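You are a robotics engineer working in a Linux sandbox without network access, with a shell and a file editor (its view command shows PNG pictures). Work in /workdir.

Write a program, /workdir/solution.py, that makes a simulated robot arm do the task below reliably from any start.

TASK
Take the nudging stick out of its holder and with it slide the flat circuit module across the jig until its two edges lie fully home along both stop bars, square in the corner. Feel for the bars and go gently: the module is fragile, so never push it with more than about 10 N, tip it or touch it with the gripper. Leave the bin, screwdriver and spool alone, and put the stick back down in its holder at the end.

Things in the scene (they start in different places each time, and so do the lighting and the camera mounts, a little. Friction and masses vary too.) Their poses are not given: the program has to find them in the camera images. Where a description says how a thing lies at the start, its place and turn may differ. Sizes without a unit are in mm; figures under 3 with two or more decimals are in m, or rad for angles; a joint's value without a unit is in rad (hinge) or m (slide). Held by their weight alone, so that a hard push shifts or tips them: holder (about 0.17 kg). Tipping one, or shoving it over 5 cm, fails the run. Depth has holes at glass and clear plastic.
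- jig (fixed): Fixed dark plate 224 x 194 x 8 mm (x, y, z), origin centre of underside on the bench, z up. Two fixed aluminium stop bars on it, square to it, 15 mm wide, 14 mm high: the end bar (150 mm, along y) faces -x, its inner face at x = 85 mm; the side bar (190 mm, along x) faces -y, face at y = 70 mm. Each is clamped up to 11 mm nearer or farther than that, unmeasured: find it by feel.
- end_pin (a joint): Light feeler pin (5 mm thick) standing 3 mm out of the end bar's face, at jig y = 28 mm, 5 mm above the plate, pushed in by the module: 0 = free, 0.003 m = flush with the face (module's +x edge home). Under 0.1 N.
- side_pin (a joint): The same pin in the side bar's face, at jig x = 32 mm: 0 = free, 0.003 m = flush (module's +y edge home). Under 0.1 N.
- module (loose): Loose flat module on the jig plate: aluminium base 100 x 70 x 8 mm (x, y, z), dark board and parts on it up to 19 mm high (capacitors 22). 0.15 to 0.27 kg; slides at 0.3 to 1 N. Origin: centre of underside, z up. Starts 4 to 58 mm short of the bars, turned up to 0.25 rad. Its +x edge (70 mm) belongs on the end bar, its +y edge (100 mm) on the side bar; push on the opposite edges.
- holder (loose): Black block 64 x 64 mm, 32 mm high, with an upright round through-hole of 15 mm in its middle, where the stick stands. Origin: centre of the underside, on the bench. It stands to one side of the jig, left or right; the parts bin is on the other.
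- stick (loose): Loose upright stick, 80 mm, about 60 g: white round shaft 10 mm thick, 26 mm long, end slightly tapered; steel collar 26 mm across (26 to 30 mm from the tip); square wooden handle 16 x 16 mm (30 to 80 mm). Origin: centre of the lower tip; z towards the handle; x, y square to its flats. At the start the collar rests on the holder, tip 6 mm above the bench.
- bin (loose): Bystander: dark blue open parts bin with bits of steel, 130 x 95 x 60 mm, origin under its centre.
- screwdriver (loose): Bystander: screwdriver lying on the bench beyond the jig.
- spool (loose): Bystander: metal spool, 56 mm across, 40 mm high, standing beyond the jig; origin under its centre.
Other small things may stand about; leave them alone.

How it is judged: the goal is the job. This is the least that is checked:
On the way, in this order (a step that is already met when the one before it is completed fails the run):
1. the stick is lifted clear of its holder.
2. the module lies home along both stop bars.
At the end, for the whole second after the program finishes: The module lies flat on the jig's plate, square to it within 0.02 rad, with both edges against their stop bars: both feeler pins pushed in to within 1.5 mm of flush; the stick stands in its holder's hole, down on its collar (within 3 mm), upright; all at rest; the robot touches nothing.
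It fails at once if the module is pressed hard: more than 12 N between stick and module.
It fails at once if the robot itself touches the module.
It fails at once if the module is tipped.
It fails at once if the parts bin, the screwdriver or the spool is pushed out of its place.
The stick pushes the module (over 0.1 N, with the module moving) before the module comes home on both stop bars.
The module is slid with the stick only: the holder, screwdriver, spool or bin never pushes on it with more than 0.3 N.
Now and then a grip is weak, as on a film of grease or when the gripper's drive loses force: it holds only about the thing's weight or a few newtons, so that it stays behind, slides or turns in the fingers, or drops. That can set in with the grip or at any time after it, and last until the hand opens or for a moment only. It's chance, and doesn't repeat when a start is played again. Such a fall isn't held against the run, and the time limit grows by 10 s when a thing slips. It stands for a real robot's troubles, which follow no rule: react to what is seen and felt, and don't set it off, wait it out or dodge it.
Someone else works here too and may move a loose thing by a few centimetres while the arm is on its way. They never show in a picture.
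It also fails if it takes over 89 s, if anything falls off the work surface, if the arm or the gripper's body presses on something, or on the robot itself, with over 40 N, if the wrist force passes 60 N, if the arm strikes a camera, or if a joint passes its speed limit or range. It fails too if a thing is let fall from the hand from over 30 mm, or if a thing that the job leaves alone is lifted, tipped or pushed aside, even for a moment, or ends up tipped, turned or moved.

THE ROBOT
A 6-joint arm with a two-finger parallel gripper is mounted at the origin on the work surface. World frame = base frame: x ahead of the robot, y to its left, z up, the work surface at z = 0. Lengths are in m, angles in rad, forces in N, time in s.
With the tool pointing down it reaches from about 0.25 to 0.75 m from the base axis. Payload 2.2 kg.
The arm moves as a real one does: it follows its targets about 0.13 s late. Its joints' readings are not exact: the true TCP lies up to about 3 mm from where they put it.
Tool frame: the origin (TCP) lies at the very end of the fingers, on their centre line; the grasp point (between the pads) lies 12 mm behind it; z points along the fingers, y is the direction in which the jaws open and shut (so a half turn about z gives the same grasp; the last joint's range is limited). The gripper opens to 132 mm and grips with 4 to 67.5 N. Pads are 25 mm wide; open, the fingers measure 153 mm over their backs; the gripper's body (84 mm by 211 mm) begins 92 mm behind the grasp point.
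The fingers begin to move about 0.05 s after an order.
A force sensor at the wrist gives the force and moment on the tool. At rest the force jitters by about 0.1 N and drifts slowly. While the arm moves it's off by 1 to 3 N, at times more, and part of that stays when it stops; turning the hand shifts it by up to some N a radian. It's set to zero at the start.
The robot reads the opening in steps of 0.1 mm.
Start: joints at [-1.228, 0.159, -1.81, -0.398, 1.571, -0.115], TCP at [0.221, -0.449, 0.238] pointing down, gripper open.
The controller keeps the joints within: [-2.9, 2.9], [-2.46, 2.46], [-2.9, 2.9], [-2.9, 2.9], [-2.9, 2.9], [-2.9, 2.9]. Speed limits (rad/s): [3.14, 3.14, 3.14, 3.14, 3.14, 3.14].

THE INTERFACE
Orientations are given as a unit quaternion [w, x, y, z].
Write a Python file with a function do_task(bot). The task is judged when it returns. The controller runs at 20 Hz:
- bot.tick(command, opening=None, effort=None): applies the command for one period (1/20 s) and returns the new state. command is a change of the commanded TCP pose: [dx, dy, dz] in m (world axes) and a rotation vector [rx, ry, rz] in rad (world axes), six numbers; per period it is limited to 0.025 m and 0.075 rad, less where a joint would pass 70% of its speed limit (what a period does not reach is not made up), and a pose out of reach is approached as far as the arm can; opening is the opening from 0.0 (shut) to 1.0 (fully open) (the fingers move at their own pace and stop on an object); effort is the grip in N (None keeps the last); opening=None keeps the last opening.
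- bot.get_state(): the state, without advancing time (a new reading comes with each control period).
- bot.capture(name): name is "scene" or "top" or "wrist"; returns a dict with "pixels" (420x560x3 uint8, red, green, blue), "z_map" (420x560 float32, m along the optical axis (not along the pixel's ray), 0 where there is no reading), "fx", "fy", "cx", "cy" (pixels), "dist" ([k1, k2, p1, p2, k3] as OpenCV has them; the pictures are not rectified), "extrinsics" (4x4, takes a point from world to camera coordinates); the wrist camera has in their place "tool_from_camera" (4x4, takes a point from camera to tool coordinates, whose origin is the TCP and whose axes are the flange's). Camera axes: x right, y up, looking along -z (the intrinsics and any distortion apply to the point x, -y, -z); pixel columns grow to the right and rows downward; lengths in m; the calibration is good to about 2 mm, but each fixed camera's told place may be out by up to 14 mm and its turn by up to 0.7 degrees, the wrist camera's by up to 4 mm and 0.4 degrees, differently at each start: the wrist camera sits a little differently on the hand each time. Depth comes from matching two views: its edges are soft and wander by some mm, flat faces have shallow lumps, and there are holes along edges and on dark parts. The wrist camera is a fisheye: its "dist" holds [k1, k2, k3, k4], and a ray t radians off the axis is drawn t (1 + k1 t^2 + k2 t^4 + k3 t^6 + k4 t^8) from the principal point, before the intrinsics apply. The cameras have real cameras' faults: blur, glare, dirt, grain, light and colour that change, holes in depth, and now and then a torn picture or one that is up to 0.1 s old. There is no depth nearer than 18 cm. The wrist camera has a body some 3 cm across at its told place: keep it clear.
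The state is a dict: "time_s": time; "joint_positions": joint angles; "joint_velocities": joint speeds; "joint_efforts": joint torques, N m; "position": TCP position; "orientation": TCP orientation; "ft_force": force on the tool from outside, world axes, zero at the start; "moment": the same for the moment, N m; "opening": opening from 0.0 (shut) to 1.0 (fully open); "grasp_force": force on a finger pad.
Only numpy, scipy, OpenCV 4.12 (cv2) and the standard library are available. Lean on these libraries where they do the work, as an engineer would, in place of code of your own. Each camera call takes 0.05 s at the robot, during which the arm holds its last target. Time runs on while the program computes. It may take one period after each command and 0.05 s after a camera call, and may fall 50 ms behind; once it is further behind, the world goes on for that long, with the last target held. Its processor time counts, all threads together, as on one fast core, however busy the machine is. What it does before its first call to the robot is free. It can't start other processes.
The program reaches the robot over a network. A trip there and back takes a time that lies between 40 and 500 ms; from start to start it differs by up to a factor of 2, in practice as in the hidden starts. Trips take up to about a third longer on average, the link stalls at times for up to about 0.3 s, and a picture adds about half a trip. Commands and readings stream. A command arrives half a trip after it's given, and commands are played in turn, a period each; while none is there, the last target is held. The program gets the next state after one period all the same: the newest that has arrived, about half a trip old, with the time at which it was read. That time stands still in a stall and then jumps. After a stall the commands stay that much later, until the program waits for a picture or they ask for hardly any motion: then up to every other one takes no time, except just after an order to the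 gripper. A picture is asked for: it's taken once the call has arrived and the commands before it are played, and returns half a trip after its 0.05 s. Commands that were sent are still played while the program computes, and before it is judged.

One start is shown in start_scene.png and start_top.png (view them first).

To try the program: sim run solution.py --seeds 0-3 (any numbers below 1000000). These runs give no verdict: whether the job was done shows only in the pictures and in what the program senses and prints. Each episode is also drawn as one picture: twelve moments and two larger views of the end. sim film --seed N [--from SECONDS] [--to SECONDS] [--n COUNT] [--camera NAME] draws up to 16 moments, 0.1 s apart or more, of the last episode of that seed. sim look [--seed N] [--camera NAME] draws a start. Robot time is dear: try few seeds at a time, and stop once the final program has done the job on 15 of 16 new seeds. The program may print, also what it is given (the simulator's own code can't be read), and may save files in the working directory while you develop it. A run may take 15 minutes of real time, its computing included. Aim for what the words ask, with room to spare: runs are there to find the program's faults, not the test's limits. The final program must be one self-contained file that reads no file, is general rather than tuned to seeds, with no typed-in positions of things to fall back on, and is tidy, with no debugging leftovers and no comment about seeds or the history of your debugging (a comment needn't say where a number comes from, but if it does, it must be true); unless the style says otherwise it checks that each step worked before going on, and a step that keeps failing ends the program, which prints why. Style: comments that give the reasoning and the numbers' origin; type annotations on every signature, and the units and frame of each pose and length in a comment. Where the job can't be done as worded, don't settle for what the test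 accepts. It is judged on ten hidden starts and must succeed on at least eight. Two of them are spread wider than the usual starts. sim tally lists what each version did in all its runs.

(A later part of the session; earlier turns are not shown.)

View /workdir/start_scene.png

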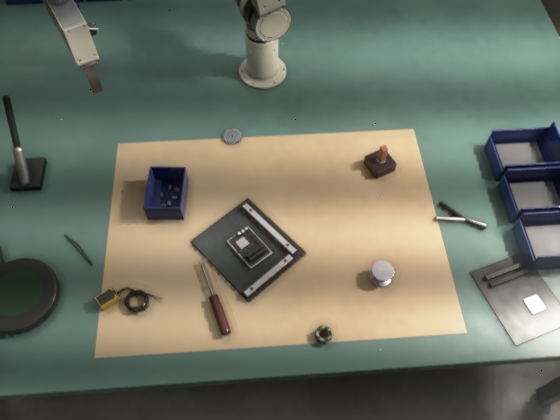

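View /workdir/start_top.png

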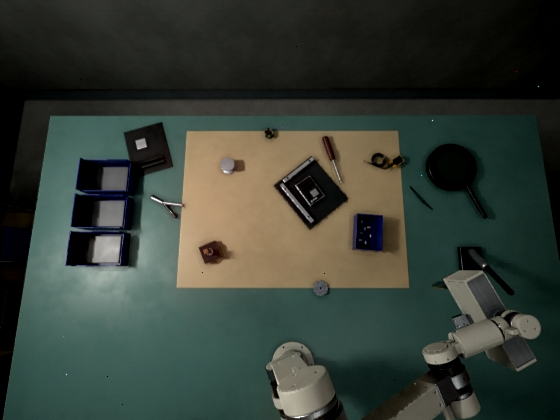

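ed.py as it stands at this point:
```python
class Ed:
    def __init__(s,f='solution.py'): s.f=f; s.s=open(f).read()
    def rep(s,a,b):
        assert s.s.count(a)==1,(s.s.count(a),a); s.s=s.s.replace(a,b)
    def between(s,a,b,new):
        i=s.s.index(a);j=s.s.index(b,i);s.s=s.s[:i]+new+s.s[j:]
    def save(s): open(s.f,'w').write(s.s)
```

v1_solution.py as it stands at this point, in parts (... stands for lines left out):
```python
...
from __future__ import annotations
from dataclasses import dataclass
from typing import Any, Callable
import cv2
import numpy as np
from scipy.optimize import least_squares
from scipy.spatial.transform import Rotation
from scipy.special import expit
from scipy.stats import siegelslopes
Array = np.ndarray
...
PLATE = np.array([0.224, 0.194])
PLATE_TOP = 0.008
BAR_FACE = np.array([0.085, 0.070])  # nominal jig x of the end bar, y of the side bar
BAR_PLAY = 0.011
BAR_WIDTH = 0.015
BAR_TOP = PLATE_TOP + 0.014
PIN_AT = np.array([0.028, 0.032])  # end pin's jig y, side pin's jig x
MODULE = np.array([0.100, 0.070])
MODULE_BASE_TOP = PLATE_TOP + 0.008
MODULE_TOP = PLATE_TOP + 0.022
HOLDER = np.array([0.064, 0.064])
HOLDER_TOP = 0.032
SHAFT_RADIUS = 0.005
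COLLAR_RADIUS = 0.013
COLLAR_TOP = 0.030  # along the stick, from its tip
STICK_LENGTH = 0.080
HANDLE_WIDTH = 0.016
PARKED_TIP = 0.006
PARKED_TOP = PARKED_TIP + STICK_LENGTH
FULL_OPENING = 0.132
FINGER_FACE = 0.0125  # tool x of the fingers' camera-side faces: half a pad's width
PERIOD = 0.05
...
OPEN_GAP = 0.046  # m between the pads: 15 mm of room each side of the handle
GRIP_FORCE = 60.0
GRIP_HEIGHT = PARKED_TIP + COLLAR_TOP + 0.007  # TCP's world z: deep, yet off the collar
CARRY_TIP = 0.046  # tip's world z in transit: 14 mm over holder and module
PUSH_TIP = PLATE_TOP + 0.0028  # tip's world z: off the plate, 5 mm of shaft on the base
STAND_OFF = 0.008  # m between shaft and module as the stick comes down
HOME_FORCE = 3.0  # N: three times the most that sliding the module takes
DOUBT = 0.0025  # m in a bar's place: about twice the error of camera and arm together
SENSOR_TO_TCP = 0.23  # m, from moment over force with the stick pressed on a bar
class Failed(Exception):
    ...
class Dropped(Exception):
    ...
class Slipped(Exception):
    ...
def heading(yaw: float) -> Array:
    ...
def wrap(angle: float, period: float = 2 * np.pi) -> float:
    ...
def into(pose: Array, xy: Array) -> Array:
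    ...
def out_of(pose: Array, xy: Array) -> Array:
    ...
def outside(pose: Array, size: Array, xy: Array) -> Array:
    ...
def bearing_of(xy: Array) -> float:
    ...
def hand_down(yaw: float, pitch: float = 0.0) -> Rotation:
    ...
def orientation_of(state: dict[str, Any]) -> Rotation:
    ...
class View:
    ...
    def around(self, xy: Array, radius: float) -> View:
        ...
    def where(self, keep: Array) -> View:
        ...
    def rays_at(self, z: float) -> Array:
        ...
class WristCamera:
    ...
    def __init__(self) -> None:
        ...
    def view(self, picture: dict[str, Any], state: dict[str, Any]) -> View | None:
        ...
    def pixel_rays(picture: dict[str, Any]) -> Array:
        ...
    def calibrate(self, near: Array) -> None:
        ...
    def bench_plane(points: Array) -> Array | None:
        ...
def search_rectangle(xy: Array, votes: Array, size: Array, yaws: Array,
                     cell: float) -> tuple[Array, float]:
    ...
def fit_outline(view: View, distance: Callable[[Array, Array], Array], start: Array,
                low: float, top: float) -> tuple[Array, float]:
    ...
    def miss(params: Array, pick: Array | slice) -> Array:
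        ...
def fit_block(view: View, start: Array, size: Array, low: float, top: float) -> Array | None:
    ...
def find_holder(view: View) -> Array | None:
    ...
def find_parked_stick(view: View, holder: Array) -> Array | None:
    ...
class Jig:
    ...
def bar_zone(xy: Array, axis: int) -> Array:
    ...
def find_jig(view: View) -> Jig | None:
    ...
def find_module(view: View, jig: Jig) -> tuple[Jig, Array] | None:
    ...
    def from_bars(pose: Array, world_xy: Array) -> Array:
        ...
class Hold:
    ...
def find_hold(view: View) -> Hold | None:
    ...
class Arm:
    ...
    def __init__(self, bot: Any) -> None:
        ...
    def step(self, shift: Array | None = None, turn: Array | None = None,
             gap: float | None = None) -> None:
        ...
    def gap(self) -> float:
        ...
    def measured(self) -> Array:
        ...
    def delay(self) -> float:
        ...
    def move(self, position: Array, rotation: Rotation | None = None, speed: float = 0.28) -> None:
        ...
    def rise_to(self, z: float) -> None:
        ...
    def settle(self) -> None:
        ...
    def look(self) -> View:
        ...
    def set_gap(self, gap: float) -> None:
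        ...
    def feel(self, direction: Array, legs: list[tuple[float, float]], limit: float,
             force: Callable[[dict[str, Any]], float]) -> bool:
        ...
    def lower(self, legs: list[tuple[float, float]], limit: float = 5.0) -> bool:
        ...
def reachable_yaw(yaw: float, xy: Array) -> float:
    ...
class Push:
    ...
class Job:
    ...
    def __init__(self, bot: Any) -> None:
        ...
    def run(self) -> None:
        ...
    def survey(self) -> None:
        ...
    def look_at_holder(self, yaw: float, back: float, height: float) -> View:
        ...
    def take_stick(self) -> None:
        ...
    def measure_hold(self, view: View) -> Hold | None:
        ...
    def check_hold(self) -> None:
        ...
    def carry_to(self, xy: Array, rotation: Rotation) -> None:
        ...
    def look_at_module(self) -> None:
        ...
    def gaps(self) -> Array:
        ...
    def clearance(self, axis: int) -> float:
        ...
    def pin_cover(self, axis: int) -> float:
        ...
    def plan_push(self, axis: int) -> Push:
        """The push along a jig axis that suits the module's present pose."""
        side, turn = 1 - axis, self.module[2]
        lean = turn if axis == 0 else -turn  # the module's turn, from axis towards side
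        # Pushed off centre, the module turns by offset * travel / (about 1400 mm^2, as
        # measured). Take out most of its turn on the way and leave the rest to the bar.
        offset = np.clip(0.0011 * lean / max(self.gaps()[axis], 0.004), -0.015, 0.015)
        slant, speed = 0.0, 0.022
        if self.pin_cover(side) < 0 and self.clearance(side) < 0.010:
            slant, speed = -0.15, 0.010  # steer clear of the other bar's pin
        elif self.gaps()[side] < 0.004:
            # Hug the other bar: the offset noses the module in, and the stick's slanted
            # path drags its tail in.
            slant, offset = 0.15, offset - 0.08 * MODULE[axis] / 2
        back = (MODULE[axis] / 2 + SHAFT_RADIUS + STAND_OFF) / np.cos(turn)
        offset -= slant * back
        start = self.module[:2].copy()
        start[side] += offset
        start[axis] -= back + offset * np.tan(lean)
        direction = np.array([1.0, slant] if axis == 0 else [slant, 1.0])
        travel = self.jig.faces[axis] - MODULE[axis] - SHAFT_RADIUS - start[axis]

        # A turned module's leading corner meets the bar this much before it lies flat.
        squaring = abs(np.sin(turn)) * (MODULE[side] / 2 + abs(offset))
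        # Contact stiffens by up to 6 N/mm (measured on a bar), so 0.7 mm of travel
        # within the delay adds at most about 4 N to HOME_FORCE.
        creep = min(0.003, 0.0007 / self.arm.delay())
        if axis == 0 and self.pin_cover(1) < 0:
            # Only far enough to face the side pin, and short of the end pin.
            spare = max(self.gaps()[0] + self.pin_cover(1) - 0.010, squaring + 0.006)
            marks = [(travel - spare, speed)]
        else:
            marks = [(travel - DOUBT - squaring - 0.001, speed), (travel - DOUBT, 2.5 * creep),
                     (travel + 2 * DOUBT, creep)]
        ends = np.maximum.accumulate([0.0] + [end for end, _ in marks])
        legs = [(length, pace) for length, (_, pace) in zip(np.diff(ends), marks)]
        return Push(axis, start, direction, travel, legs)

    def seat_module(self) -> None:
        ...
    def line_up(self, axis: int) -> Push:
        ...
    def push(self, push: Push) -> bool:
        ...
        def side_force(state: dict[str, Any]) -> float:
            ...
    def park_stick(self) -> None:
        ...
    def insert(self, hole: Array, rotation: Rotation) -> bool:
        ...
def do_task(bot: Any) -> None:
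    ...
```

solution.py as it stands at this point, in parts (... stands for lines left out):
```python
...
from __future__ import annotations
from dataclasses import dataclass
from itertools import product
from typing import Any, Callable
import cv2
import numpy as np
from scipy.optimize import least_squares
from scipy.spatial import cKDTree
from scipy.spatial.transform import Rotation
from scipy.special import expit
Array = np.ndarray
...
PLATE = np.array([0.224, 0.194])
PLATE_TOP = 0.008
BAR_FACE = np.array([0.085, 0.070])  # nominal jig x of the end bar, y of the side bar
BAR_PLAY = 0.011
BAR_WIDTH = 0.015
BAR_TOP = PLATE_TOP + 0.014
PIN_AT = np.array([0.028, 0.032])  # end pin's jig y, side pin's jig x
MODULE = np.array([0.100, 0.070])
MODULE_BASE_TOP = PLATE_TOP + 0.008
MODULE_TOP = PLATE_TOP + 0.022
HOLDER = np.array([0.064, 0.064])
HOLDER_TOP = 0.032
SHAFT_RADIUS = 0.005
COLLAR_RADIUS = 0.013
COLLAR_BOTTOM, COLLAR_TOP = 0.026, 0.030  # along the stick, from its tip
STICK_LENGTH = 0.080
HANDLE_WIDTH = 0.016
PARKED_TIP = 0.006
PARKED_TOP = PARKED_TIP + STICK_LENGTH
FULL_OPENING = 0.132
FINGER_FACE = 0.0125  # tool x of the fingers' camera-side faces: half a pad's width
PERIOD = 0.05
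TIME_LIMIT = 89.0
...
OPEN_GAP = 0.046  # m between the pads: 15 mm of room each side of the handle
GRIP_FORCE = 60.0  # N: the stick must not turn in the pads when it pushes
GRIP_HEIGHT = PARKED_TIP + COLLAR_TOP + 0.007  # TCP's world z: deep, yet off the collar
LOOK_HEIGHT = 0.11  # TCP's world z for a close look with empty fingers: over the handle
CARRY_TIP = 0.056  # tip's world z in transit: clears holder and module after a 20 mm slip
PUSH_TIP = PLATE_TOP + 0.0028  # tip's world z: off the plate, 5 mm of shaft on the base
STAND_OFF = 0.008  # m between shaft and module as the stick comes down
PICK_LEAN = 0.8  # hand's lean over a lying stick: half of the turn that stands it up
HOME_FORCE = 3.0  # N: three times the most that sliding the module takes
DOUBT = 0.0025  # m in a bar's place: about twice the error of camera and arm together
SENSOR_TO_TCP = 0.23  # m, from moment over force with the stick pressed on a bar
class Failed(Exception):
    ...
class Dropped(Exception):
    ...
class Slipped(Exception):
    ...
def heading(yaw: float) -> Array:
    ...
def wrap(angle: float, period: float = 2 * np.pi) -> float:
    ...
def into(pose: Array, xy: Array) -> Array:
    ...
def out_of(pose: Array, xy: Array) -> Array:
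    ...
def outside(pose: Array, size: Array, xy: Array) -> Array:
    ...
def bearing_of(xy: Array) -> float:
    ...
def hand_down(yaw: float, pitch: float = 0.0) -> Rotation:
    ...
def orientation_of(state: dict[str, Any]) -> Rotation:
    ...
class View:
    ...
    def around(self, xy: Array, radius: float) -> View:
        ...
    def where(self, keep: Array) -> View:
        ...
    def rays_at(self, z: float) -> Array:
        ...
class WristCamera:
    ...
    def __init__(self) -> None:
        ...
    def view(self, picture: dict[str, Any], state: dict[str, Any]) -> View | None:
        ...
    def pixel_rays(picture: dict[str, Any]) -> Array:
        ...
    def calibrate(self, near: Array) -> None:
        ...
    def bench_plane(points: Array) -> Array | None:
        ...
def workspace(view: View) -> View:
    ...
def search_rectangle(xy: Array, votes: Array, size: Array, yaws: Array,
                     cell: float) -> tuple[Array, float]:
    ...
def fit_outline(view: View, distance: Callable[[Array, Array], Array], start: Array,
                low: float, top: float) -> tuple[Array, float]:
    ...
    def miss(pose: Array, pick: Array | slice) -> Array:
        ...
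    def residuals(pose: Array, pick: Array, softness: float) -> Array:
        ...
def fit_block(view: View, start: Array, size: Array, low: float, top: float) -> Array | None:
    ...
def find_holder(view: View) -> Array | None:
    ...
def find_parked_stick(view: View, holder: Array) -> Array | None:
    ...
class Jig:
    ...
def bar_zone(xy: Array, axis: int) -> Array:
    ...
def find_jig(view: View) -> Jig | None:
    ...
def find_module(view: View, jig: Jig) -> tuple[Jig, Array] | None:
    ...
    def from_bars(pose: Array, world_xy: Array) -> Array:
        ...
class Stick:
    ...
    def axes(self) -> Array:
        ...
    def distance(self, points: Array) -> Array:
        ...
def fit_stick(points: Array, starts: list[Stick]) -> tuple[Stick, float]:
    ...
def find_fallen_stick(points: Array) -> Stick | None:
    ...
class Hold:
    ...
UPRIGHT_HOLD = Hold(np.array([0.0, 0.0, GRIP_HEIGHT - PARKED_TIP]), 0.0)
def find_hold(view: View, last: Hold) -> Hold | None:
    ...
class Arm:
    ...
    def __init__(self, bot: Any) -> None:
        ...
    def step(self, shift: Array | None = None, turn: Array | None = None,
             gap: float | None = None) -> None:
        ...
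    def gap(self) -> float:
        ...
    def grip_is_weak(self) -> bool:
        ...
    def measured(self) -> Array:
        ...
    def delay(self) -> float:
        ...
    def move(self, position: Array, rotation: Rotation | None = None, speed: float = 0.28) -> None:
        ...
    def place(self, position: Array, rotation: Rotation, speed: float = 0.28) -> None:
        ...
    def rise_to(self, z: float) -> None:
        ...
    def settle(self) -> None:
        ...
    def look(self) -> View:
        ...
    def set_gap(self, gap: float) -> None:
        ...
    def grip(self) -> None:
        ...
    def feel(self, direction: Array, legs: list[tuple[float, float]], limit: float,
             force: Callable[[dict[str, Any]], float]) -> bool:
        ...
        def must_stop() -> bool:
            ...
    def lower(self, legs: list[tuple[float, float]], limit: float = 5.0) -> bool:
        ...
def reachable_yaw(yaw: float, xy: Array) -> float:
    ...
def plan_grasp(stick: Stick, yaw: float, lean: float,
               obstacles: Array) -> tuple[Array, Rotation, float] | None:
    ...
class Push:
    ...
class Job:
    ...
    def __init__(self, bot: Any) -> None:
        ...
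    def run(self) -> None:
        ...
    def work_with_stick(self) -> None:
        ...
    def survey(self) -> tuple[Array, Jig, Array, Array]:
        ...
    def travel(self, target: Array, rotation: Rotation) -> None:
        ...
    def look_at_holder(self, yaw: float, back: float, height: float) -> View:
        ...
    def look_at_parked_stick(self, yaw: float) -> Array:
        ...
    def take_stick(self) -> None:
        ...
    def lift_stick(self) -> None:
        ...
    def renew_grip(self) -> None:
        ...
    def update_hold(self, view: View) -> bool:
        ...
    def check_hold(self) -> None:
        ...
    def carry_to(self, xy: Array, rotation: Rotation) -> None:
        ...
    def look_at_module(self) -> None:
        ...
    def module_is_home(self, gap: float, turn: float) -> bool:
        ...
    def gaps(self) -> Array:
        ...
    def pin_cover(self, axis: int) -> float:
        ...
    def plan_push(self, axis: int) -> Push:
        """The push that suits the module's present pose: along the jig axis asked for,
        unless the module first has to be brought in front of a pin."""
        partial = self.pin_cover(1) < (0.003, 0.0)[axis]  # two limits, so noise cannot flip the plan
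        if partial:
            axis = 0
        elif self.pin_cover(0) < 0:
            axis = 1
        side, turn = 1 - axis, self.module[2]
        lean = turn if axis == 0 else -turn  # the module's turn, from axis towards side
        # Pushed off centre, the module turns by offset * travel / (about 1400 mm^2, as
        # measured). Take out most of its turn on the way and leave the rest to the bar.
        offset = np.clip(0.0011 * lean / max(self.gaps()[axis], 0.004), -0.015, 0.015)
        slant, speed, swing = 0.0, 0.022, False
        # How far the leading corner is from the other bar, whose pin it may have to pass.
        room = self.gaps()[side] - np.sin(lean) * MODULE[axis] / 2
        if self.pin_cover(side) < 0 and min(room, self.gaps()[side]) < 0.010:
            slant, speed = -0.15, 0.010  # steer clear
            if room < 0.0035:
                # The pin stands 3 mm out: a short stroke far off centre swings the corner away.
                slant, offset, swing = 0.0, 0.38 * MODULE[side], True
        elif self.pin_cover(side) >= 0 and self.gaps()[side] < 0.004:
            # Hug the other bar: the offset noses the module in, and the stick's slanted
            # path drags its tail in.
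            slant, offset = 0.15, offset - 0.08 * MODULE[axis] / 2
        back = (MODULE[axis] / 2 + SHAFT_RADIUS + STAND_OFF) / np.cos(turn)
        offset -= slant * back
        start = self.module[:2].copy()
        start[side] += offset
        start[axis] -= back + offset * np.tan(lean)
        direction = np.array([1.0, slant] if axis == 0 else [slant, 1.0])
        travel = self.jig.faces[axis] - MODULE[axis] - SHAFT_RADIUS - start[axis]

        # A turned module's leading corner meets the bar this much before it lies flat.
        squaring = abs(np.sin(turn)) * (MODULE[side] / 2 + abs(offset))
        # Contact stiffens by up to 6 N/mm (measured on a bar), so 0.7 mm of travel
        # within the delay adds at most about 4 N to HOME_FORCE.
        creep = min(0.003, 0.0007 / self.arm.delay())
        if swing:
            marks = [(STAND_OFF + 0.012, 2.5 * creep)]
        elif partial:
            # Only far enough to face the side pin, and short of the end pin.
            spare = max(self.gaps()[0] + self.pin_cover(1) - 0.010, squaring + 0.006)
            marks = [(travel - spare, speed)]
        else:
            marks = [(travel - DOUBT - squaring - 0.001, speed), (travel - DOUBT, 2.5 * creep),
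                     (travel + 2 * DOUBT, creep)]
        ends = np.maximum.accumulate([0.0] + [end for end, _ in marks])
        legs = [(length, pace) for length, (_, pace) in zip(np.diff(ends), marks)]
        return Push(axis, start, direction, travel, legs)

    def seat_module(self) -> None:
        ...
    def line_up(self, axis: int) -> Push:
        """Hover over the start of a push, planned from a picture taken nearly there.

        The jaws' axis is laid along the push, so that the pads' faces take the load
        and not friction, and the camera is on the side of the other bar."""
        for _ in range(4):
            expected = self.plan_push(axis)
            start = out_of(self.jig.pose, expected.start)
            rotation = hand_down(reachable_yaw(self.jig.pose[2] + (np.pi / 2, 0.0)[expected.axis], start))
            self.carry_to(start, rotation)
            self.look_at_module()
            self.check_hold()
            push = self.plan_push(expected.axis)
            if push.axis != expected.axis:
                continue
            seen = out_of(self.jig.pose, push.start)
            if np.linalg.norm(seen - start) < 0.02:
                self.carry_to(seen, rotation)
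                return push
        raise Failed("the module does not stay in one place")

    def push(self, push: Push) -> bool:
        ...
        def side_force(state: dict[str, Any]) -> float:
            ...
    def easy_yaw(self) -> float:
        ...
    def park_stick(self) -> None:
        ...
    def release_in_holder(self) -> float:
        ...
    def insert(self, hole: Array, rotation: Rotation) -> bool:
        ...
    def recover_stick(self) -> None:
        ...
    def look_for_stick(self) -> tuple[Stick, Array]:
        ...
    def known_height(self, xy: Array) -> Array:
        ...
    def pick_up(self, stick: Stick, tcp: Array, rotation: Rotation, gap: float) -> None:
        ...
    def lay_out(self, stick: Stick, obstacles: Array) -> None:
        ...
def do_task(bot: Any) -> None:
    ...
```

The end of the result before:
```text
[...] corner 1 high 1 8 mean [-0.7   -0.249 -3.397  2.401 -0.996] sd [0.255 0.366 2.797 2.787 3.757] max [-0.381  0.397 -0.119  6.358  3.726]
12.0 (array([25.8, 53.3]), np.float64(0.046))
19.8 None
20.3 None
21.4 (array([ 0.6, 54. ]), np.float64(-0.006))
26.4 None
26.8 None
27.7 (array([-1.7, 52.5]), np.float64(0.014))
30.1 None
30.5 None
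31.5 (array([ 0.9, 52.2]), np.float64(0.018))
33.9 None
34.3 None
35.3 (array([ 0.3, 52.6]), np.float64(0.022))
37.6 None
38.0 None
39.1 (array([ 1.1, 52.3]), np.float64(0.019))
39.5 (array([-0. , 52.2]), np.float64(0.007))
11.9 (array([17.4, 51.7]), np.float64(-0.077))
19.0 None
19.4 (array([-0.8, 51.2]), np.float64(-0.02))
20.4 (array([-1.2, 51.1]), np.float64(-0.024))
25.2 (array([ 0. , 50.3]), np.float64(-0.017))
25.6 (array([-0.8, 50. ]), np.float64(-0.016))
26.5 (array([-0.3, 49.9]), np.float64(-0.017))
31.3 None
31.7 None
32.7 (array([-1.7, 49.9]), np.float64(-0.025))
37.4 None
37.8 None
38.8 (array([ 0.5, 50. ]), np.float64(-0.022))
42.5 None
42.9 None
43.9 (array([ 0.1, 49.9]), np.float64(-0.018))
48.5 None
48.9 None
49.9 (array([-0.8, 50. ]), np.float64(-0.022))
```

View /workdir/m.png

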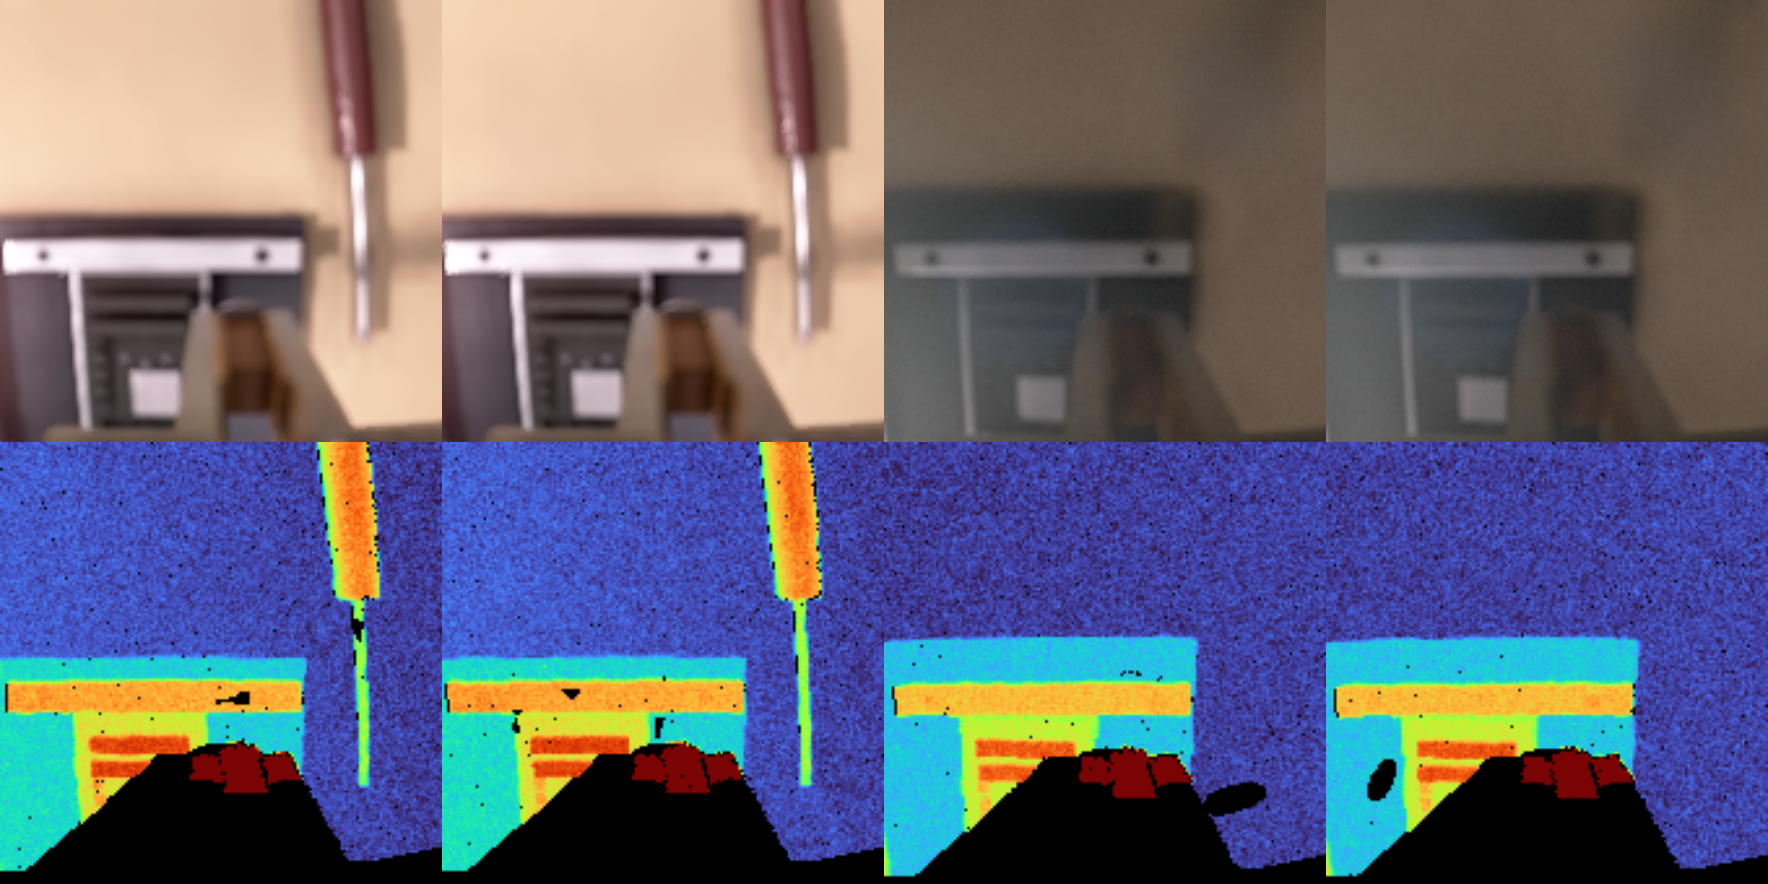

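```bash
cd /workdir; python3 - <<'E'
from ed import Ed
e=Ed()
e.rep("slant, speed, swing = 0.0, 0.022, False","slant, speed = 0.0, 0.022")
e.between("            if room < 0.0035:","        elif self.pin_cover(side) >= 0","")
e.rep('''        if swing:
            marks = [(STAND_OFF + 0.012, 2.5 * creep)]
        elif partial:''','''        if partial:''')
e.rep('''            self.carry_to(start, rotation)
            self.look_at_module()''','''            # From 30 mm further back the fingers hide less of the module.
            self.carry_to(start - rotation.apply([0.03, 0, 0])[:2], rotation)
            self.look_at_module()''')
e.save()
E
cat solution.py
```

```text
"""Seat a circuit module in the corner of its jig with the nudging stick.

Plan: survey the bench with the wrist camera, take the stick, push the module
towards each bar in turn (looking before every push, feeling for the bar at its
end), and put the stick back. The holder is also the cure for a bad grip: a stick
that slips, or that falls and is picked up again, is parked there and gripped anew.

Units are m, rad, N and s throughout. Frames:
  world  the robot's base frame, its z shifted at each look so that the bench,
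         as the wrist camera sees it, is z = 0. Bench, things and held stick are
         all measured in one picture, so the arm's and the camera's errors of
         some mm cancel between them.
  tool   origin at the TCP, z along the fingers, y along the jaws' travel; the
         camera is on the +x side.
  jig    origin under the plate's centre, x towards the end bar, y towards the
         side bar.
A "pose" is (x, y, yaw) in the horizontal plane of the frame named with it.
"""
from __future__ import annotations

from dataclasses import dataclass
from itertools import product
from typing import Any, Callable

import cv2
import numpy as np
from scipy.optimize import least_squares
from scipy.spatial import cKDTree
from scipy.spatial.transform import Rotation
from scipy.special import expit

Array = np.ndarray

# Sizes from the task description (m; heights are world z).
PLATE = np.array([0.224, 0.194])
PLATE_TOP = 0.008
BAR_FACE = np.array([0.085, 0.070])  # nominal jig x of the end bar, y of the side bar
BAR_PLAY = 0.011
BAR_WIDTH = 0.015
BAR_TOP = PLATE_TOP + 0.014
PIN_AT = np.array([0.028, 0.032])  # end pin's jig y, side pin's jig x
MODULE = np.array([0.100, 0.070])
MODULE_BASE_TOP = PLATE_TOP + 0.008
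MODULE_TOP = PLATE_TOP + 0.022
HOLDER = np.array([0.064, 0.064])
HOLDER_TOP = 0.032
SHAFT_RADIUS = 0.005
COLLAR_RADIUS = 0.013
COLLAR_BOTTOM, COLLAR_TOP = 0.026, 0.030  # along the stick, from its tip
STICK_LENGTH = 0.080
HANDLE_WIDTH = 0.016
PARKED_TIP = 0.006
PARKED_TOP = PARKED_TIP + STICK_LENGTH
FULL_OPENING = 0.132
FINGER_FACE = 0.0125  # tool x of the fingers' camera-side faces: half a pad's width
PERIOD = 0.05
TIME_LIMIT = 89.0

# Choices.
OPEN_GAP = 0.046  # m between the pads: 15 mm of room each side of the handle
GRIP_FORCE = 60.0  # N: the stick must not turn in the pads when it pushes
GRIP_HEIGHT = PARKED_TIP + COLLAR_TOP + 0.007  # TCP's world z: deep, yet off the collar
LOOK_HEIGHT = 0.11  # TCP's world z for a close look with empty fingers: over the handle
CARRY_TIP = 0.056  # tip's world z in transit: clears holder and module after a 20 mm slip
PUSH_TIP = PLATE_TOP + 0.0028  # tip's world z: off the plate, 5 mm of shaft on the base
STAND_OFF = 0.008  # m between shaft and module as the stick comes down
PICK_LEAN = 0.8  # hand's lean over a lying stick: half of the turn that stands it up
HOME_FORCE = 3.0  # N: three times the most that sliding the module takes
DOUBT = 0.0025  # m in a bar's place: about twice the error of camera and arm together
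SENSOR_TO_TCP = 0.23  # m, from moment over force with the stick pressed on a bar


class Failed(Exception):
    """A step kept failing; the message says which."""


class Dropped(Exception):
    """The stick is not in the fingers, and is not known to be in its holder."""


class Slipped(Exception):
    """The grip is weak, or the stick has slid or turned too far to work with."""


# ----------------------------------------------------------------- geometry

def heading(yaw: float) -> Array:
    """Unit vector (x, y) at the angle yaw."""
    return np.array([np.cos(yaw), np.sin(yaw)])


def wrap(angle: float, period: float = 2 * np.pi) -> float:
    """The equivalent of angle that is nearest to zero."""
    return (angle + period / 2) % period - period / 2


def into(pose: Array, xy: Array) -> Array:
    """Points (..., 2) from the frame that pose is given in to pose's own frame."""
    c, s = heading(pose[2])
    return (xy - pose[:2]) @ np.array([[c, -s], [s, c]])


def out_of(pose: Array, xy: Array) -> Array:
    """The inverse of into()."""
    c, s = heading(pose[2])
    return xy @ np.array([[c, s], [-s, c]]) + pose[:2]


def outside(pose: Array, size: Array, xy: Array) -> Array:
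    """How far (m) points lie outside a rectangle; negative inside it."""
    d = np.abs(into(pose, xy)) - size / 2
    return np.maximum(d[..., 0], d[..., 1])


def bearing_of(xy: Array) -> float:
    """Direction of a world point as seen from the robot's base."""
    return float(np.arctan2(xy[1], xy[0]))


def hand_down(yaw: float, pitch: float = 0.0) -> Rotation:
    """Tool-to-world rotation: fingers down, tool x at yaw, then pitched about tool y."""
    return Rotation.from_euler("ZXY", [yaw, np.pi, pitch])


def orientation_of(state: dict[str, Any]) -> Rotation:
    """Tool-to-world rotation in a robot state."""
    return Rotation.from_quat(np.roll(state["orientation"], -1))


# --------------------------------------------------------------- perception

@dataclass
class View:
    """The points of one wrist depth picture."""

    points: Array  # (n, 3), world
    eye: Array  # camera centre, world
    tcp: Array  # world
    near_hand: Array  # (m, 3), tool: the points within 0.1 m of the TCP

    def around(self, xy: Array, radius: float) -> View:
        """The part within a square about the world point xy."""
        d = np.abs(self.points[:, :2] - xy.astype(np.float32))
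        keep = (d[:, 0] < radius) & (d[:, 1] < radius)
        return self.where(keep)

    def where(self, keep: Array) -> View:
        """The part picked by a mask over the points."""
        return View(self.points[keep], self.eye, self.tcp, self.near_hand)

    def rays_at(self, z: float) -> Array:
        """World (x, y) at which each point's line of sight crosses the height z."""
        rays = self.points - self.eye
        return self.eye[:2] + rays[:, :2] * ((z - self.eye[2]) / rays[:, 2:])


class WristCamera:
    """Turns pictures into Views, correcting the camera's told mounting on the way."""

    def __init__(self) -> None:
        self.rays: Array | None = None  # per pixel, camera frame, at unit depth
        self.mount_errors: list[Array] = []  # m, tool frame, one per sight of the fingers

    def view(self, picture: dict[str, Any], state: dict[str, Any]) -> View | None:
        """The picture taken with the arm at rest in state; None if it shows no bench."""
        if self.rays is None:
            self.rays = self.pixel_rays(picture)
        depth = picture["z_map"].ravel()
        # Beyond 60 degrees off the axis (ray length 2) the fisheye resolves too little.
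        valid = (depth > 0) & (np.abs(self.rays[:, 0]) < 1.75) & (np.abs(self.rays[:, 1]) < 1.75)
        mount = np.asarray(picture["tool_from_camera"], np.float32)
        in_tool = (self.rays[valid] * depth[valid, None]) @ mount[:3, :3].T + mount[:3, 3]
        near = in_tool[np.einsum("ij,ij->i", in_tool, in_tool) < 0.1 ** 2]
        if abs(state["opening"] * FULL_OPENING - OPEN_GAP) < 0.002:
            self.calibrate(near)
        error = np.median(self.mount_errors, axis=0) if self.mount_errors else np.zeros(3)
        in_tool -= error.astype(np.float32)

        turn = orientation_of(state)
        tcp = np.array(state["position"], float)
        bench = self.bench_plane(turn.apply(in_tool[::13]) + [0, 0, tcp[2]])
        if bench is None:
            return None
        # Level about the TCP, which leaves what was measured on the fingers valid.
        turn = Rotation.from_rotvec([-bench[1], bench[0], 0]) * turn
        tcp[2] -= bench[2]
        points = in_tool @ turn.as_matrix().T.astype(np.float32) + tcp.astype(np.float32)
        return View(points, turn.apply(mount[:3, 3] - error) + tcp, tcp, near - error)

    @staticmethod
    def pixel_rays(picture: dict[str, Any]) -> Array:
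        """(pixels, 3) lines of sight in the camera frame, scaled to unit depth."""
        rows, cols = picture["z_map"].shape
        u, v = np.meshgrid((np.arange(cols) - picture["cx"]) / picture["fx"],
                           (np.arange(rows) - picture["cy"]) / picture["fy"])
        # The lens is radially symmetric, so one table of its polynomial inverts it.
        angle = np.linspace(1e-6, 1.4, 500)
        drawn = angle * np.polyval([*picture["dist"][3::-1], 1.0], angle ** 2)
        scale = np.interp(np.hypot(u, v), drawn, np.tan(angle) / drawn)
        return np.dstack([u * scale, -v * scale, -np.ones_like(u)]).reshape(-1, 3).astype(np.float32)

    def calibrate(self, near: Array) -> None:
        """Note how far the open fingertips (tool frame) appear from where they are."""
        x, y, z = near.T
        on_face = (np.abs(x - FINGER_FACE) < 0.008) & (z > -0.028) & (z < -0.007)
        faces = [near[on_face & (np.abs(side * y - OPEN_GAP / 2 - 0.005) < 0.012)] for side in (1, -1)]
        if min(len(face) for face in faces) < 30:
            return
        edges = np.array([np.percentile(face[:, 1], [5, 95]) for face in faces])
        if np.ptp(edges[:, 1] - edges[:, 0]) < 0.002:  # else a hole hides part of one finger
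            seen_x = np.mean([np.percentile(face[:, 0], 60) for face in faces])
            self.mount_errors.append(np.array([seen_x - FINGER_FACE, edges.mean(), 0.0]))

    @staticmethod
    def bench_plane(points: Array) -> Array | None:
        """(dz/dx, dz/dy, z) of the bench in points whose x, y count from the TCP."""
        points = points[(np.abs(points[:, 2]) < 0.02) & (np.hypot(points[:, 0], points[:, 1]) < 0.36)]
        # The lowest common level of each 8 cm cell is bench unless the jig fills the
        # cell; a robust plane through those starts the fit below the jig's plate.
        cells = np.floor(points[:, :2] / 0.08).astype(int) @ [1, 100]
        groups = [points[cells == cell] for cell in np.unique(cells)]
        lows = np.array([g[np.argsort(g[:, 2])[len(g) // 5]] for g in groups if len(g) >= 10])
        if len(lows) < 8:
            return None
        plane = least_squares(lambda p: lows[:, :2] @ p[:2] + p[2] - lows[:, 2],
                              [0.0, 0.0, np.median(lows[:, 2])], loss="cauchy", f_scale=0.002).x
        design = np.c_[points[:, :2], np.ones(len(points))]
        for band in (0.004, 0.003, 0.0025):
            on_bench = np.abs(design @ plane - points[:, 2]) < band
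            plane = np.linalg.lstsq(design[on_bench], points[on_bench, 2], rcond=None)[0]
        return plane


def workspace(view: View) -> View:
    """The part of a view that is on the bench, about within reach and under the hand."""
    radius, z = np.hypot(view.points[:, 0], view.points[:, 1]), view.points[:, 2]
    return view.where((radius > 0.2) & (radius < 0.9) & (z > -0.01) & (z < view.tcp[2] - 0.015))


def search_rectangle(xy: Array, votes: Array, size: Array, yaws: Array,
                     cell: float) -> tuple[Array, float]:
    """Coarse pose (in the frame of xy) of the rectangle that best covers the points
    voting +1 and is ringed by those voting -1, and its score (1 is a perfect match)."""
    ring = 0.012
    reach = int(np.ceil((np.hypot(*size) / 2 + ring) / cell))
    corner = xy.min(axis=0)
    index = ((xy - corner) / cell).astype(int)
    shape = index.max(axis=0) + 1
    flat = np.ravel_multi_index(index.T, shape)
    total, count = (np.bincount(flat, w, shape.prod()).reshape(shape) for w in (votes, None))
    grid = (total / np.maximum(count, 1)).astype(np.float32)
    steps = np.arange(-reach, reach + 1) * cell
    offsets = np.dstack(np.meshgrid(steps, steps, indexing="ij"))
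    best = (np.zeros(3), -1.0)
    for yaw in yaws:
        distance = outside(np.array([0, 0, yaw]), size, offsets)
        inner, rim = distance < 0, (distance >= 0) & (distance < ring)
        kernel = (0.6 * inner / inner.sum() - 0.4 * rim / rim.sum()).astype(np.float32)
        _, score, _, (col, row) = cv2.minMaxLoc(cv2.filter2D(grid, -1, kernel, borderType=cv2.BORDER_CONSTANT))
        if score > best[1]:
            best = (np.array([*(corner + (np.array([row, col]) + 0.5) * cell), yaw]), score)
    return best


def fit_outline(view: View, distance: Callable[[Array, Array], Array], start: Array,
                low: float, top: float) -> tuple[Array, float]:
    """Refine the world pose of an upright block that rises from world z = low to top.

    distance(pose, world xy) is the signed distance from its outline. A pixel is
    over half the block's height exactly if its line of sight passes through the upper
    half, which holds under blur and from any side. Returns the pose and the
    share of the pixels near the outline that agree with them.
    """
    middle = (low + top) / 2
    at_top, at_middle = view.rays_at(top), view.rays_at(middle)
    raised = view.points[:, 2] > middle

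    def miss(pose: Array, pick: Array | slice) -> Array:
        return np.minimum(distance(pose, at_top[pick]), distance(pose, at_middle[pick]))

    def residuals(pose: Array, pick: Array, softness: float) -> Array:
        # The last three hold the pose where no edge shows: straying by 2 mm or 0.2 rad
        # from the start costs as much as one wrong pixel.
        return np.r_[expit(-miss(pose, pick) / softness) - raised[pick], (pose - start) / [0.002, 0.002, 0.2]]

    pose, agreement = np.array(start, float), 0.0
    for band, softness in ((0.009, 0.0015), (0.004, 0.0004)):
        near = np.flatnonzero(np.abs(miss(pose, slice(None))) < band)
        if min(raised[near].sum(), (~raised[near]).sum()) < 15:
            return pose, 0.0
        pose = least_squares(residuals, pose, args=(near, softness), x_scale="jac", ftol=1e-4, max_nfev=15).x
        agreement = float(np.mean((miss(pose, near) < 0) == raised[near]))
    return pose, agreement


def fit_block(view: View, start: Array, size: Array, low: float, top: float) -> Array | None:
    """World pose of a rectangular block near the pose start; None if it fits badly."""
    pose, agreement = fit_outline(view, lambda p, xy: outside(p, size, xy), start, low, top)
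    return pose if agreement > 0.85 else None


def find_holder(view: View) -> Array | None:
    """World pose of the holder. Its 32 mm square top tells it from the 40 mm spool."""
    view = view.where(view.points[:, 2] < HOLDER_TOP + 0.012)  # the stick may hide part of it
    z = view.points[:, 2]
    votes = np.where(np.abs(z - HOLDER_TOP) < 0.004, 1.0, np.where(z < 0.005, -1.0, 0.0))
    if (votes > 0).sum() < 50:
        return None
    pose, score = search_rectangle(view.points[:, :2], votes, HOLDER, np.arange(6) * np.pi / 12, 0.004)
    return fit_block(view.around(pose[:2], 0.09), pose, HOLDER, 0.0, HOLDER_TOP) if score > 0.4 else None


def find_parked_stick(view: View, holder: Array) -> Array | None:
    """World pose of the handle's top, if the stick stands fully down in the holder."""
    view = view.around(holder[:2], 0.07)
    on_top = view.points[(np.abs(view.points[:, 2] - PARKED_TOP) < 0.004)
                         & (np.hypot(*(view.points[:, :2] - holder[:2]).T) < 0.018)]
< truncated lines 318-926 >
...e module's present pose: along the jig axis asked for,
        unless the module first has to be brought in front of a pin."""
        partial = self.pin_cover(1) < (0.003, 0.0)[axis]  # two limits, so noise cannot flip the plan
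        if partial:
            axis = 0
        elif self.pin_cover(0) < 0:
            axis = 1
        side, turn = 1 - axis, self.module[2]
        lean = turn if axis == 0 else -turn  # the module's turn, from axis towards side
        # Pushed off centre, the module turns by offset * travel / (about 1400 mm^2, as
        # measured). Take out most of its turn on the way and leave the rest to the bar.
        offset = np.clip(0.0011 * lean / max(self.gaps()[axis], 0.004), -0.015, 0.015)
        slant, speed = 0.0, 0.022
        # How far the leading corner is from the other bar, whose pin it may have to pass.
        room = self.gaps()[side] - np.sin(lean) * MODULE[axis] / 2
        if self.pin_cover(side) < 0 and min(room, self.gaps()[side]) < 0.010:
            slant, speed = -0.15, 0.010  # steer clear
        elif self.pin_cover(side) >= 0 and self.gaps()[side] < 0.004:
            # Hug the other bar: the offset noses the module in, and the stick's slanted
            # path drags its tail in.
            slant, offset = 0.15, offset - 0.08 * MODULE[axis] / 2
        back = (MODULE[axis] / 2 + SHAFT_RADIUS + STAND_OFF) / np.cos(turn)
        offset -= slant * back
        start = self.module[:2].copy()
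        start[side] += offset
        start[axis] -= back + offset * np.tan(lean)
        direction = np.array([1.0, slant] if axis == 0 else [slant, 1.0])
        travel = self.jig.faces[axis] - MODULE[axis] - SHAFT_RADIUS - start[axis]

        # A turned module's leading corner meets the bar this much before it lies flat.
        squaring = abs(np.sin(turn)) * (MODULE[side] / 2 + abs(offset))
        # Contact stiffens by up to 6 N/mm (measured on a bar), so 0.7 mm of travel
        # within the delay adds at most about 4 N to HOME_FORCE.
        creep = min(0.003, 0.0007 / self.arm.delay())
        if partial:
            # Only far enough to face the side pin, and short of the end pin.
            spare = max(self.gaps()[0] + self.pin_cover(1) - 0.010, squaring + 0.006)
            marks = [(travel - spare, speed)]
        else:
            marks = [(travel - DOUBT - squaring - 0.001, speed), (travel - DOUBT, 2.5 * creep),
                     (travel + 2 * DOUBT, creep)]
        ends = np.maximum.accumulate([0.0] + [end for end, _ in marks])
        legs = [(length, pace) for length, (_, pace) in zip(np.diff(ends), marks)]
        return Push(axis, start, direction, travel, legs)

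    def seat_module(self) -> None:
        """Push towards each bar in turn until both have been felt and no gap is seen.

        The side bar comes first if its pin allows: pushed on its long edge the module
        squares up, where on its short edge friction can lock it askew."""
        axis = 0 if self.felt[1] and self.gaps()[1] < 0.002 else 1
        for count in range(7):
            push = self.line_up(axis)
            self.felt[push.axis] = self.push(push)
            # The pins allow 1.5 mm, and a module that is home reads -0.8 to 0.3 mm. A gap
            # that outlasts several felt pushes is more likely the camera's error.
            if all(self.felt) and self.module_is_home(*((0.0006, 0.011) if count < 3 else (0.001, 0.015))):
                self.seated = True
                return
            axis = 0 if push.axis == 1 and self.felt[1] else 1
        raise Failed(f"the module does not come home (gaps {self.gaps().round(4)} m)")

    def line_up(self, axis: int) -> Push:
        """Hover over the start of a push, planned from a picture taken nearly there.

        The jaws' axis is laid along the push, so that the pads' faces take the load
        and not friction, and the camera is on the side of the other bar."""
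        for _ in range(4):
            expected = self.plan_push(axis)
            start = out_of(self.jig.pose, expected.start)
            rotation = hand_down(reachable_yaw(self.jig.pose[2] + (np.pi / 2, 0.0)[expected.axis], start))
            # From 30 mm further back the fingers hide less of the module.
            self.carry_to(start - rotation.apply([0.03, 0, 0])[:2], rotation)
            self.look_at_module()
            self.check_hold()
            push = self.plan_push(expected.axis)
            if push.axis != expected.axis:
                continue
            seen = out_of(self.jig.pose, push.start)
            if np.linalg.norm(seen - start) < 0.02:
                self.carry_to(seen, rotation)
                return push
        raise Failed("the module does not stay in one place")

    def push(self, push: Push) -> bool:
        """Come down, push and rise again; True if the bar was felt where it is seen."""
        arm, axis = self.arm, push.axis
        hover = arm.position[2]
        drop = hover + arm.rotation.apply(self.hold.tip)[2] - PUSH_TIP
        if arm.lower([(drop - 0.022, 0.06), (0.016, 0.035), (0.006, 0.02)]):
            arm.rise_to(hover)
            return False

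        # The wrist moment over the stick's long lever gives the side force to about
        # 0.2 N, where the force reading itself wanders by 1 to 3 N.
        def side_force(state: dict[str, Any]) -> float:
            return np.linalg.norm((state["moment"] - unloaded)[:2]) / (SENSOR_TO_TCP + self.hold.tip[2])

        unloaded, origin = arm.state["moment"], arm.position.copy()
        path = np.array([*(out_of(self.jig.pose, push.direction) - self.jig.pose[:2]), 0.0])
        stopped = arm.feel(path, push.legs, HOME_FORCE, side_force)
        stopped = stopped and side_force(arm.state) > HOME_FORCE * 0.8
        short = push.travel - np.linalg.norm(arm.position - origin) / np.linalg.norm(path)
        # Back off briskly and level: under load the joints stick for some mm, and rising
        # while still pressing would lift the module's edge.
        for _ in range(4):
            arm.step(-0.002 * path)
        arm.step()
        arm.rise_to(hover)

        home = stopped and abs(short) < 2 * DOUBT
        self.module[axis] = self.jig.faces[axis] - MODULE[axis] / 2 - (0.0 if home else max(short, 0.0))
        if home:
            self.module[2] = 0.0
        return home

    def easy_yaw(self) -> float:
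        """The yaw nearest the present one that, at the holder, keeps the camera outwards."""
        bearing = bearing_of(self.holder)
        return bearing + np.clip(wrap(bearing_of(self.arm.rotation.apply([1, 0, 0])) - bearing), -1.5, 1.5)

    def park_stick(self) -> None:
        """Leave the stick in the holder and check that it stands there."""
        self.look_at_parked_stick(self.release_in_holder())

    def release_in_holder(self) -> float:
        """Put the stick down in the holder's hole and let go; returns the hand's yaw."""
        yaw = self.easy_yaw()
        if abs(self.hold.tilt) > 0.5:
            # The hand will lean to tool +x: over the low jig, at an unchanged reach.
            bearing = bearing_of(self.holder)
            yaw = bearing + np.copysign(1.5, wrap(bearing_of(self.jig.pose) - bearing))
        for nudge in np.array([(0, 0), (0, 0), (1, 0), (-1, 0), (0, 1), (0, -1)]) * 0.004:
            self.update_hold(self.look_at_holder(yaw, 0.05, CARRY_TIP + self.hold.tip[2]))
            hole = out_of(np.array([*self.holder[:2], yaw]), nudge)
            if self.insert(hole, hand_down(yaw, -self.hold.tilt)):
                break
            print("the stick missed the hole: looking again")
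        else:
            raise Failed("the stick does not go into the holder")
        self.arm.set_gap(OPEN_GAP)
        return yaw

    def insert(self, hole: Array, rotation: Rotation) -> bool:
        """Lower the tip into the hole at world (x, y); False if it is stopped early."""
        arm = self.arm
        above = np.array([*hole, HOLDER_TOP + 0.005]) - rotation.apply(self.hold.tip)
        self.carry_to(hole, rotation)
        arm.place(above, rotation)
        # Slowly past the rim and for the last mm, where the collar lands.
        blocked = arm.lower([(0.011, 0.012), (HOLDER_TOP - PARKED_TIP - 0.009, 0.03), (0.003, 0.008)])
        tip_height = arm.measured()[2] + rotation.apply(self.hold.tip)[2]
        if blocked and tip_height > PARKED_TIP + 0.010:
            arm.rise_to(above[2] + 0.005)
            return False
        return True

    def recover_stick(self) -> None:
        """Find the stick where it fell and stand it in the holder."""
        arm = self.arm
        arm.set_gap(OPEN_GAP)
        for _ in range(3):
            stick, obstacles = self.look_for_stick()
            top = stick.tip + stick.axes()[:, 2] * STICK_LENGTH
            if np.linalg.norm(top[:2] - self.holder[:2]) < 0.012 and abs(top[2] - PARKED_TOP) < 0.004:
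                return
            grasp = None
            if stick.lean < 0.3:
                yaw = bearing_of(stick.tip)
                grasp = plan_grasp(stick, yaw + wrap(stick.yaw - yaw, np.pi / 2), 0.0, obstacles)
            else:
                # The hand leans over the handle's end, so that leaning it the other way
                # stands the stick up. That puts the wrist some 0.2 m off to that side,
                # where it has to be within reach, with the last joint within its range.
                to_tip = stick.yaw + np.pi
                wrist = np.linalg.norm(stick.tip[:2] + 0.26 * heading(stick.yaw))
                if 0.3 < wrist < 0.72 and abs(wrap(to_tip - bearing_of(stick.tip))) < 2.0:
                    grasp = plan_grasp(stick, to_tip, min(stick.lean, PICK_LEAN), obstacles)
            if grasp is not None:
                self.pick_up(stick, *grasp)
                self.release_in_holder()
                return
            self.lay_out(stick, obstacles)
        raise Failed("the fallen stick could not be picked up")

    def look_for_stick(self) -> tuple[Stick, Array]:
        """The stick's world pose, and the world points of everything else around it."""
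        centre = self.arm.position[:2].copy()
        height = 0.13
        for _ in range(6):
            yaw = bearing_of(centre)
            self.travel(np.array([*(centre - 0.077 * heading(yaw)), height]), hand_down(yaw))
            view = workspace(self.arm.look())
            if (found := find_module(view, self.jig)) is not None:
                self.jig, self.module = found
            if (holder := find_holder(view.around(self.holder[:2], 0.12))) is not None:
                self.holder = holder
            points = view.points[view.points[:, 2] > self.known_height(view.points[:, :2]) + 0.004]
            if len(self.others):
                points = points[cKDTree(self.others).query(points, distance_upper_bound=0.012)[0] > 0.012]
            stick = find_fallen_stick(points[np.hypot(*(points[:, :2] - centre).T) < 2 * height])
            if stick is None:
                height = 0.25 if height < 0.2 else 0.13  # it may have bounced or rolled away
                continue
            middle = (stick.tip + stick.axes()[:, 2] * STICK_LENGTH / 2)[:2]
            if height < 0.2 and np.linalg.norm(middle - centre) < 0.08:
                around = view.around(middle, 0.2).points
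                return stick, around[stick.distance(around) > 0.004]
            centre, height = middle, 0.13
        raise Failed("the fallen stick was not found")

    def known_height(self, xy: Array) -> Array:
        """World z of bench, jig, module and holder at world points, widened by 3 mm."""
        local = into(self.jig.pose, xy)
        on_plate = outside(self.jig.pose, PLATE, xy) < 0.004
        on_bar = on_plate & (np.abs(local - self.jig.faces - BAR_WIDTH / 2) < BAR_WIDTH / 2 + 0.003).any(axis=1)
        return np.select([outside(self.holder, HOLDER, xy) < 0.003, outside(self.module, MODULE, local) < 0.003,
                          on_bar, on_plate], [HOLDER_TOP, MODULE_TOP - 0.002, BAR_TOP, PLATE_TOP], 0.0)

    def pick_up(self, stick: Stick, tcp: Array, rotation: Rotation, gap: float) -> None:
        """Come in along the fingers to a world pose with the jaws gap (m) apart, grip
        the stick and lift it to carrying height."""
        arm = self.arm
        fingers = rotation.apply([0, 0, 1.0])
        run_in = 0.03 if stick.lean > 0.3 else 0.055  # m: starts clear of the handle
        arm.step(gap=gap)
        self.travel(np.array([*(tcp - run_in * fingers)[:2], LOOK_HEIGHT]), rotation)
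        arm.place(tcp - run_in * fingers, rotation, 0.12)
        if arm.feel(fingers, [(run_in - 0.008, 0.03), (0.008, 0.015)], 5.0, lambda state: state["ft_force"][2]):
            arm.move(arm.position - 0.001 * fingers)
        arm.grip()
        tip, handle = rotation.inv().apply([stick.tip - arm.position, stick.axes()[:, 2]])
        self.hold = Hold(tip * [1, 0, 1], float(np.arctan2(-handle[0], -handle[2])))
        arm.move(arm.position + [0, 0, max(CARRY_TIP - stick.tip[2], 0.02)], speed=0.08)

    def lay_out(self, stick: Stick, obstacles: Array) -> None:
        """Move an awkwardly lying stick, with the hand upright, to the nearest free piece
        of bench, and lay it there across the line to the base."""
        arm = self.arm
        to_tip = stick.yaw + np.pi
        flip = 0.0 if abs(wrap(to_tip - bearing_of(stick.tip))) < 2.3 else np.pi
        grasp = plan_grasp(stick, to_tip + flip, 0.0, obstacles)
        if grasp is None:
            raise Failed("there is no room for the fingers beside the fallen stick")
        spots = np.array([r * heading(b) for r, b in product(np.arange(0.36, 0.6, 0.02), np.arange(-0.9, 0.9, 0.04))])
        room = np.minimum(outside(self.jig.pose, PLATE, spots), outside(self.holder, HOLDER, spots))
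        if len(self.others):
            room = np.minimum(room, cKDTree(self.others[:, :2]).query(spots)[0])
        # 70 mm of room takes the stick and the open fingers; beyond that, nearer is better.
        spot = spots[np.argmax(20 * np.minimum(room, 0.07) - np.linalg.norm(spots - self.holder[:2], axis=1))]
        self.pick_up(stick, *grasp)
        # Handle towards the middle of the bench, which leaves room for the leaning hand.
        rotation = hand_down(bearing_of(spot) + np.copysign(1.4, spot[1]) + flip)
        axis = stick.axes()[:, 2]
        ends = ((0.0, SHAFT_RADIUS), (COLLAR_BOTTOM, COLLAR_RADIUS), (STICK_LENGTH, HANDLE_WIDTH / 2))
        hang = max(grasp[0][2] - stick.tip[2] - s * axis[2] + radius for s, radius in ends)
        self.travel(np.array([*spot, arm.position[2]]), rotation)
        arm.move(np.array([*spot, hang + 0.008]), speed=0.1)
        arm.lower([(0.007, 0.015)])
        arm.set_gap(OPEN_GAP)


def do_task(bot: Any) -> None:
    """Entry point."""
    try:
        Job(bot).run()
    except Failed as reason:
        print(f"gave up: {reason}")
    else:
        print("done: the module is home and the stick is in its holder")
```

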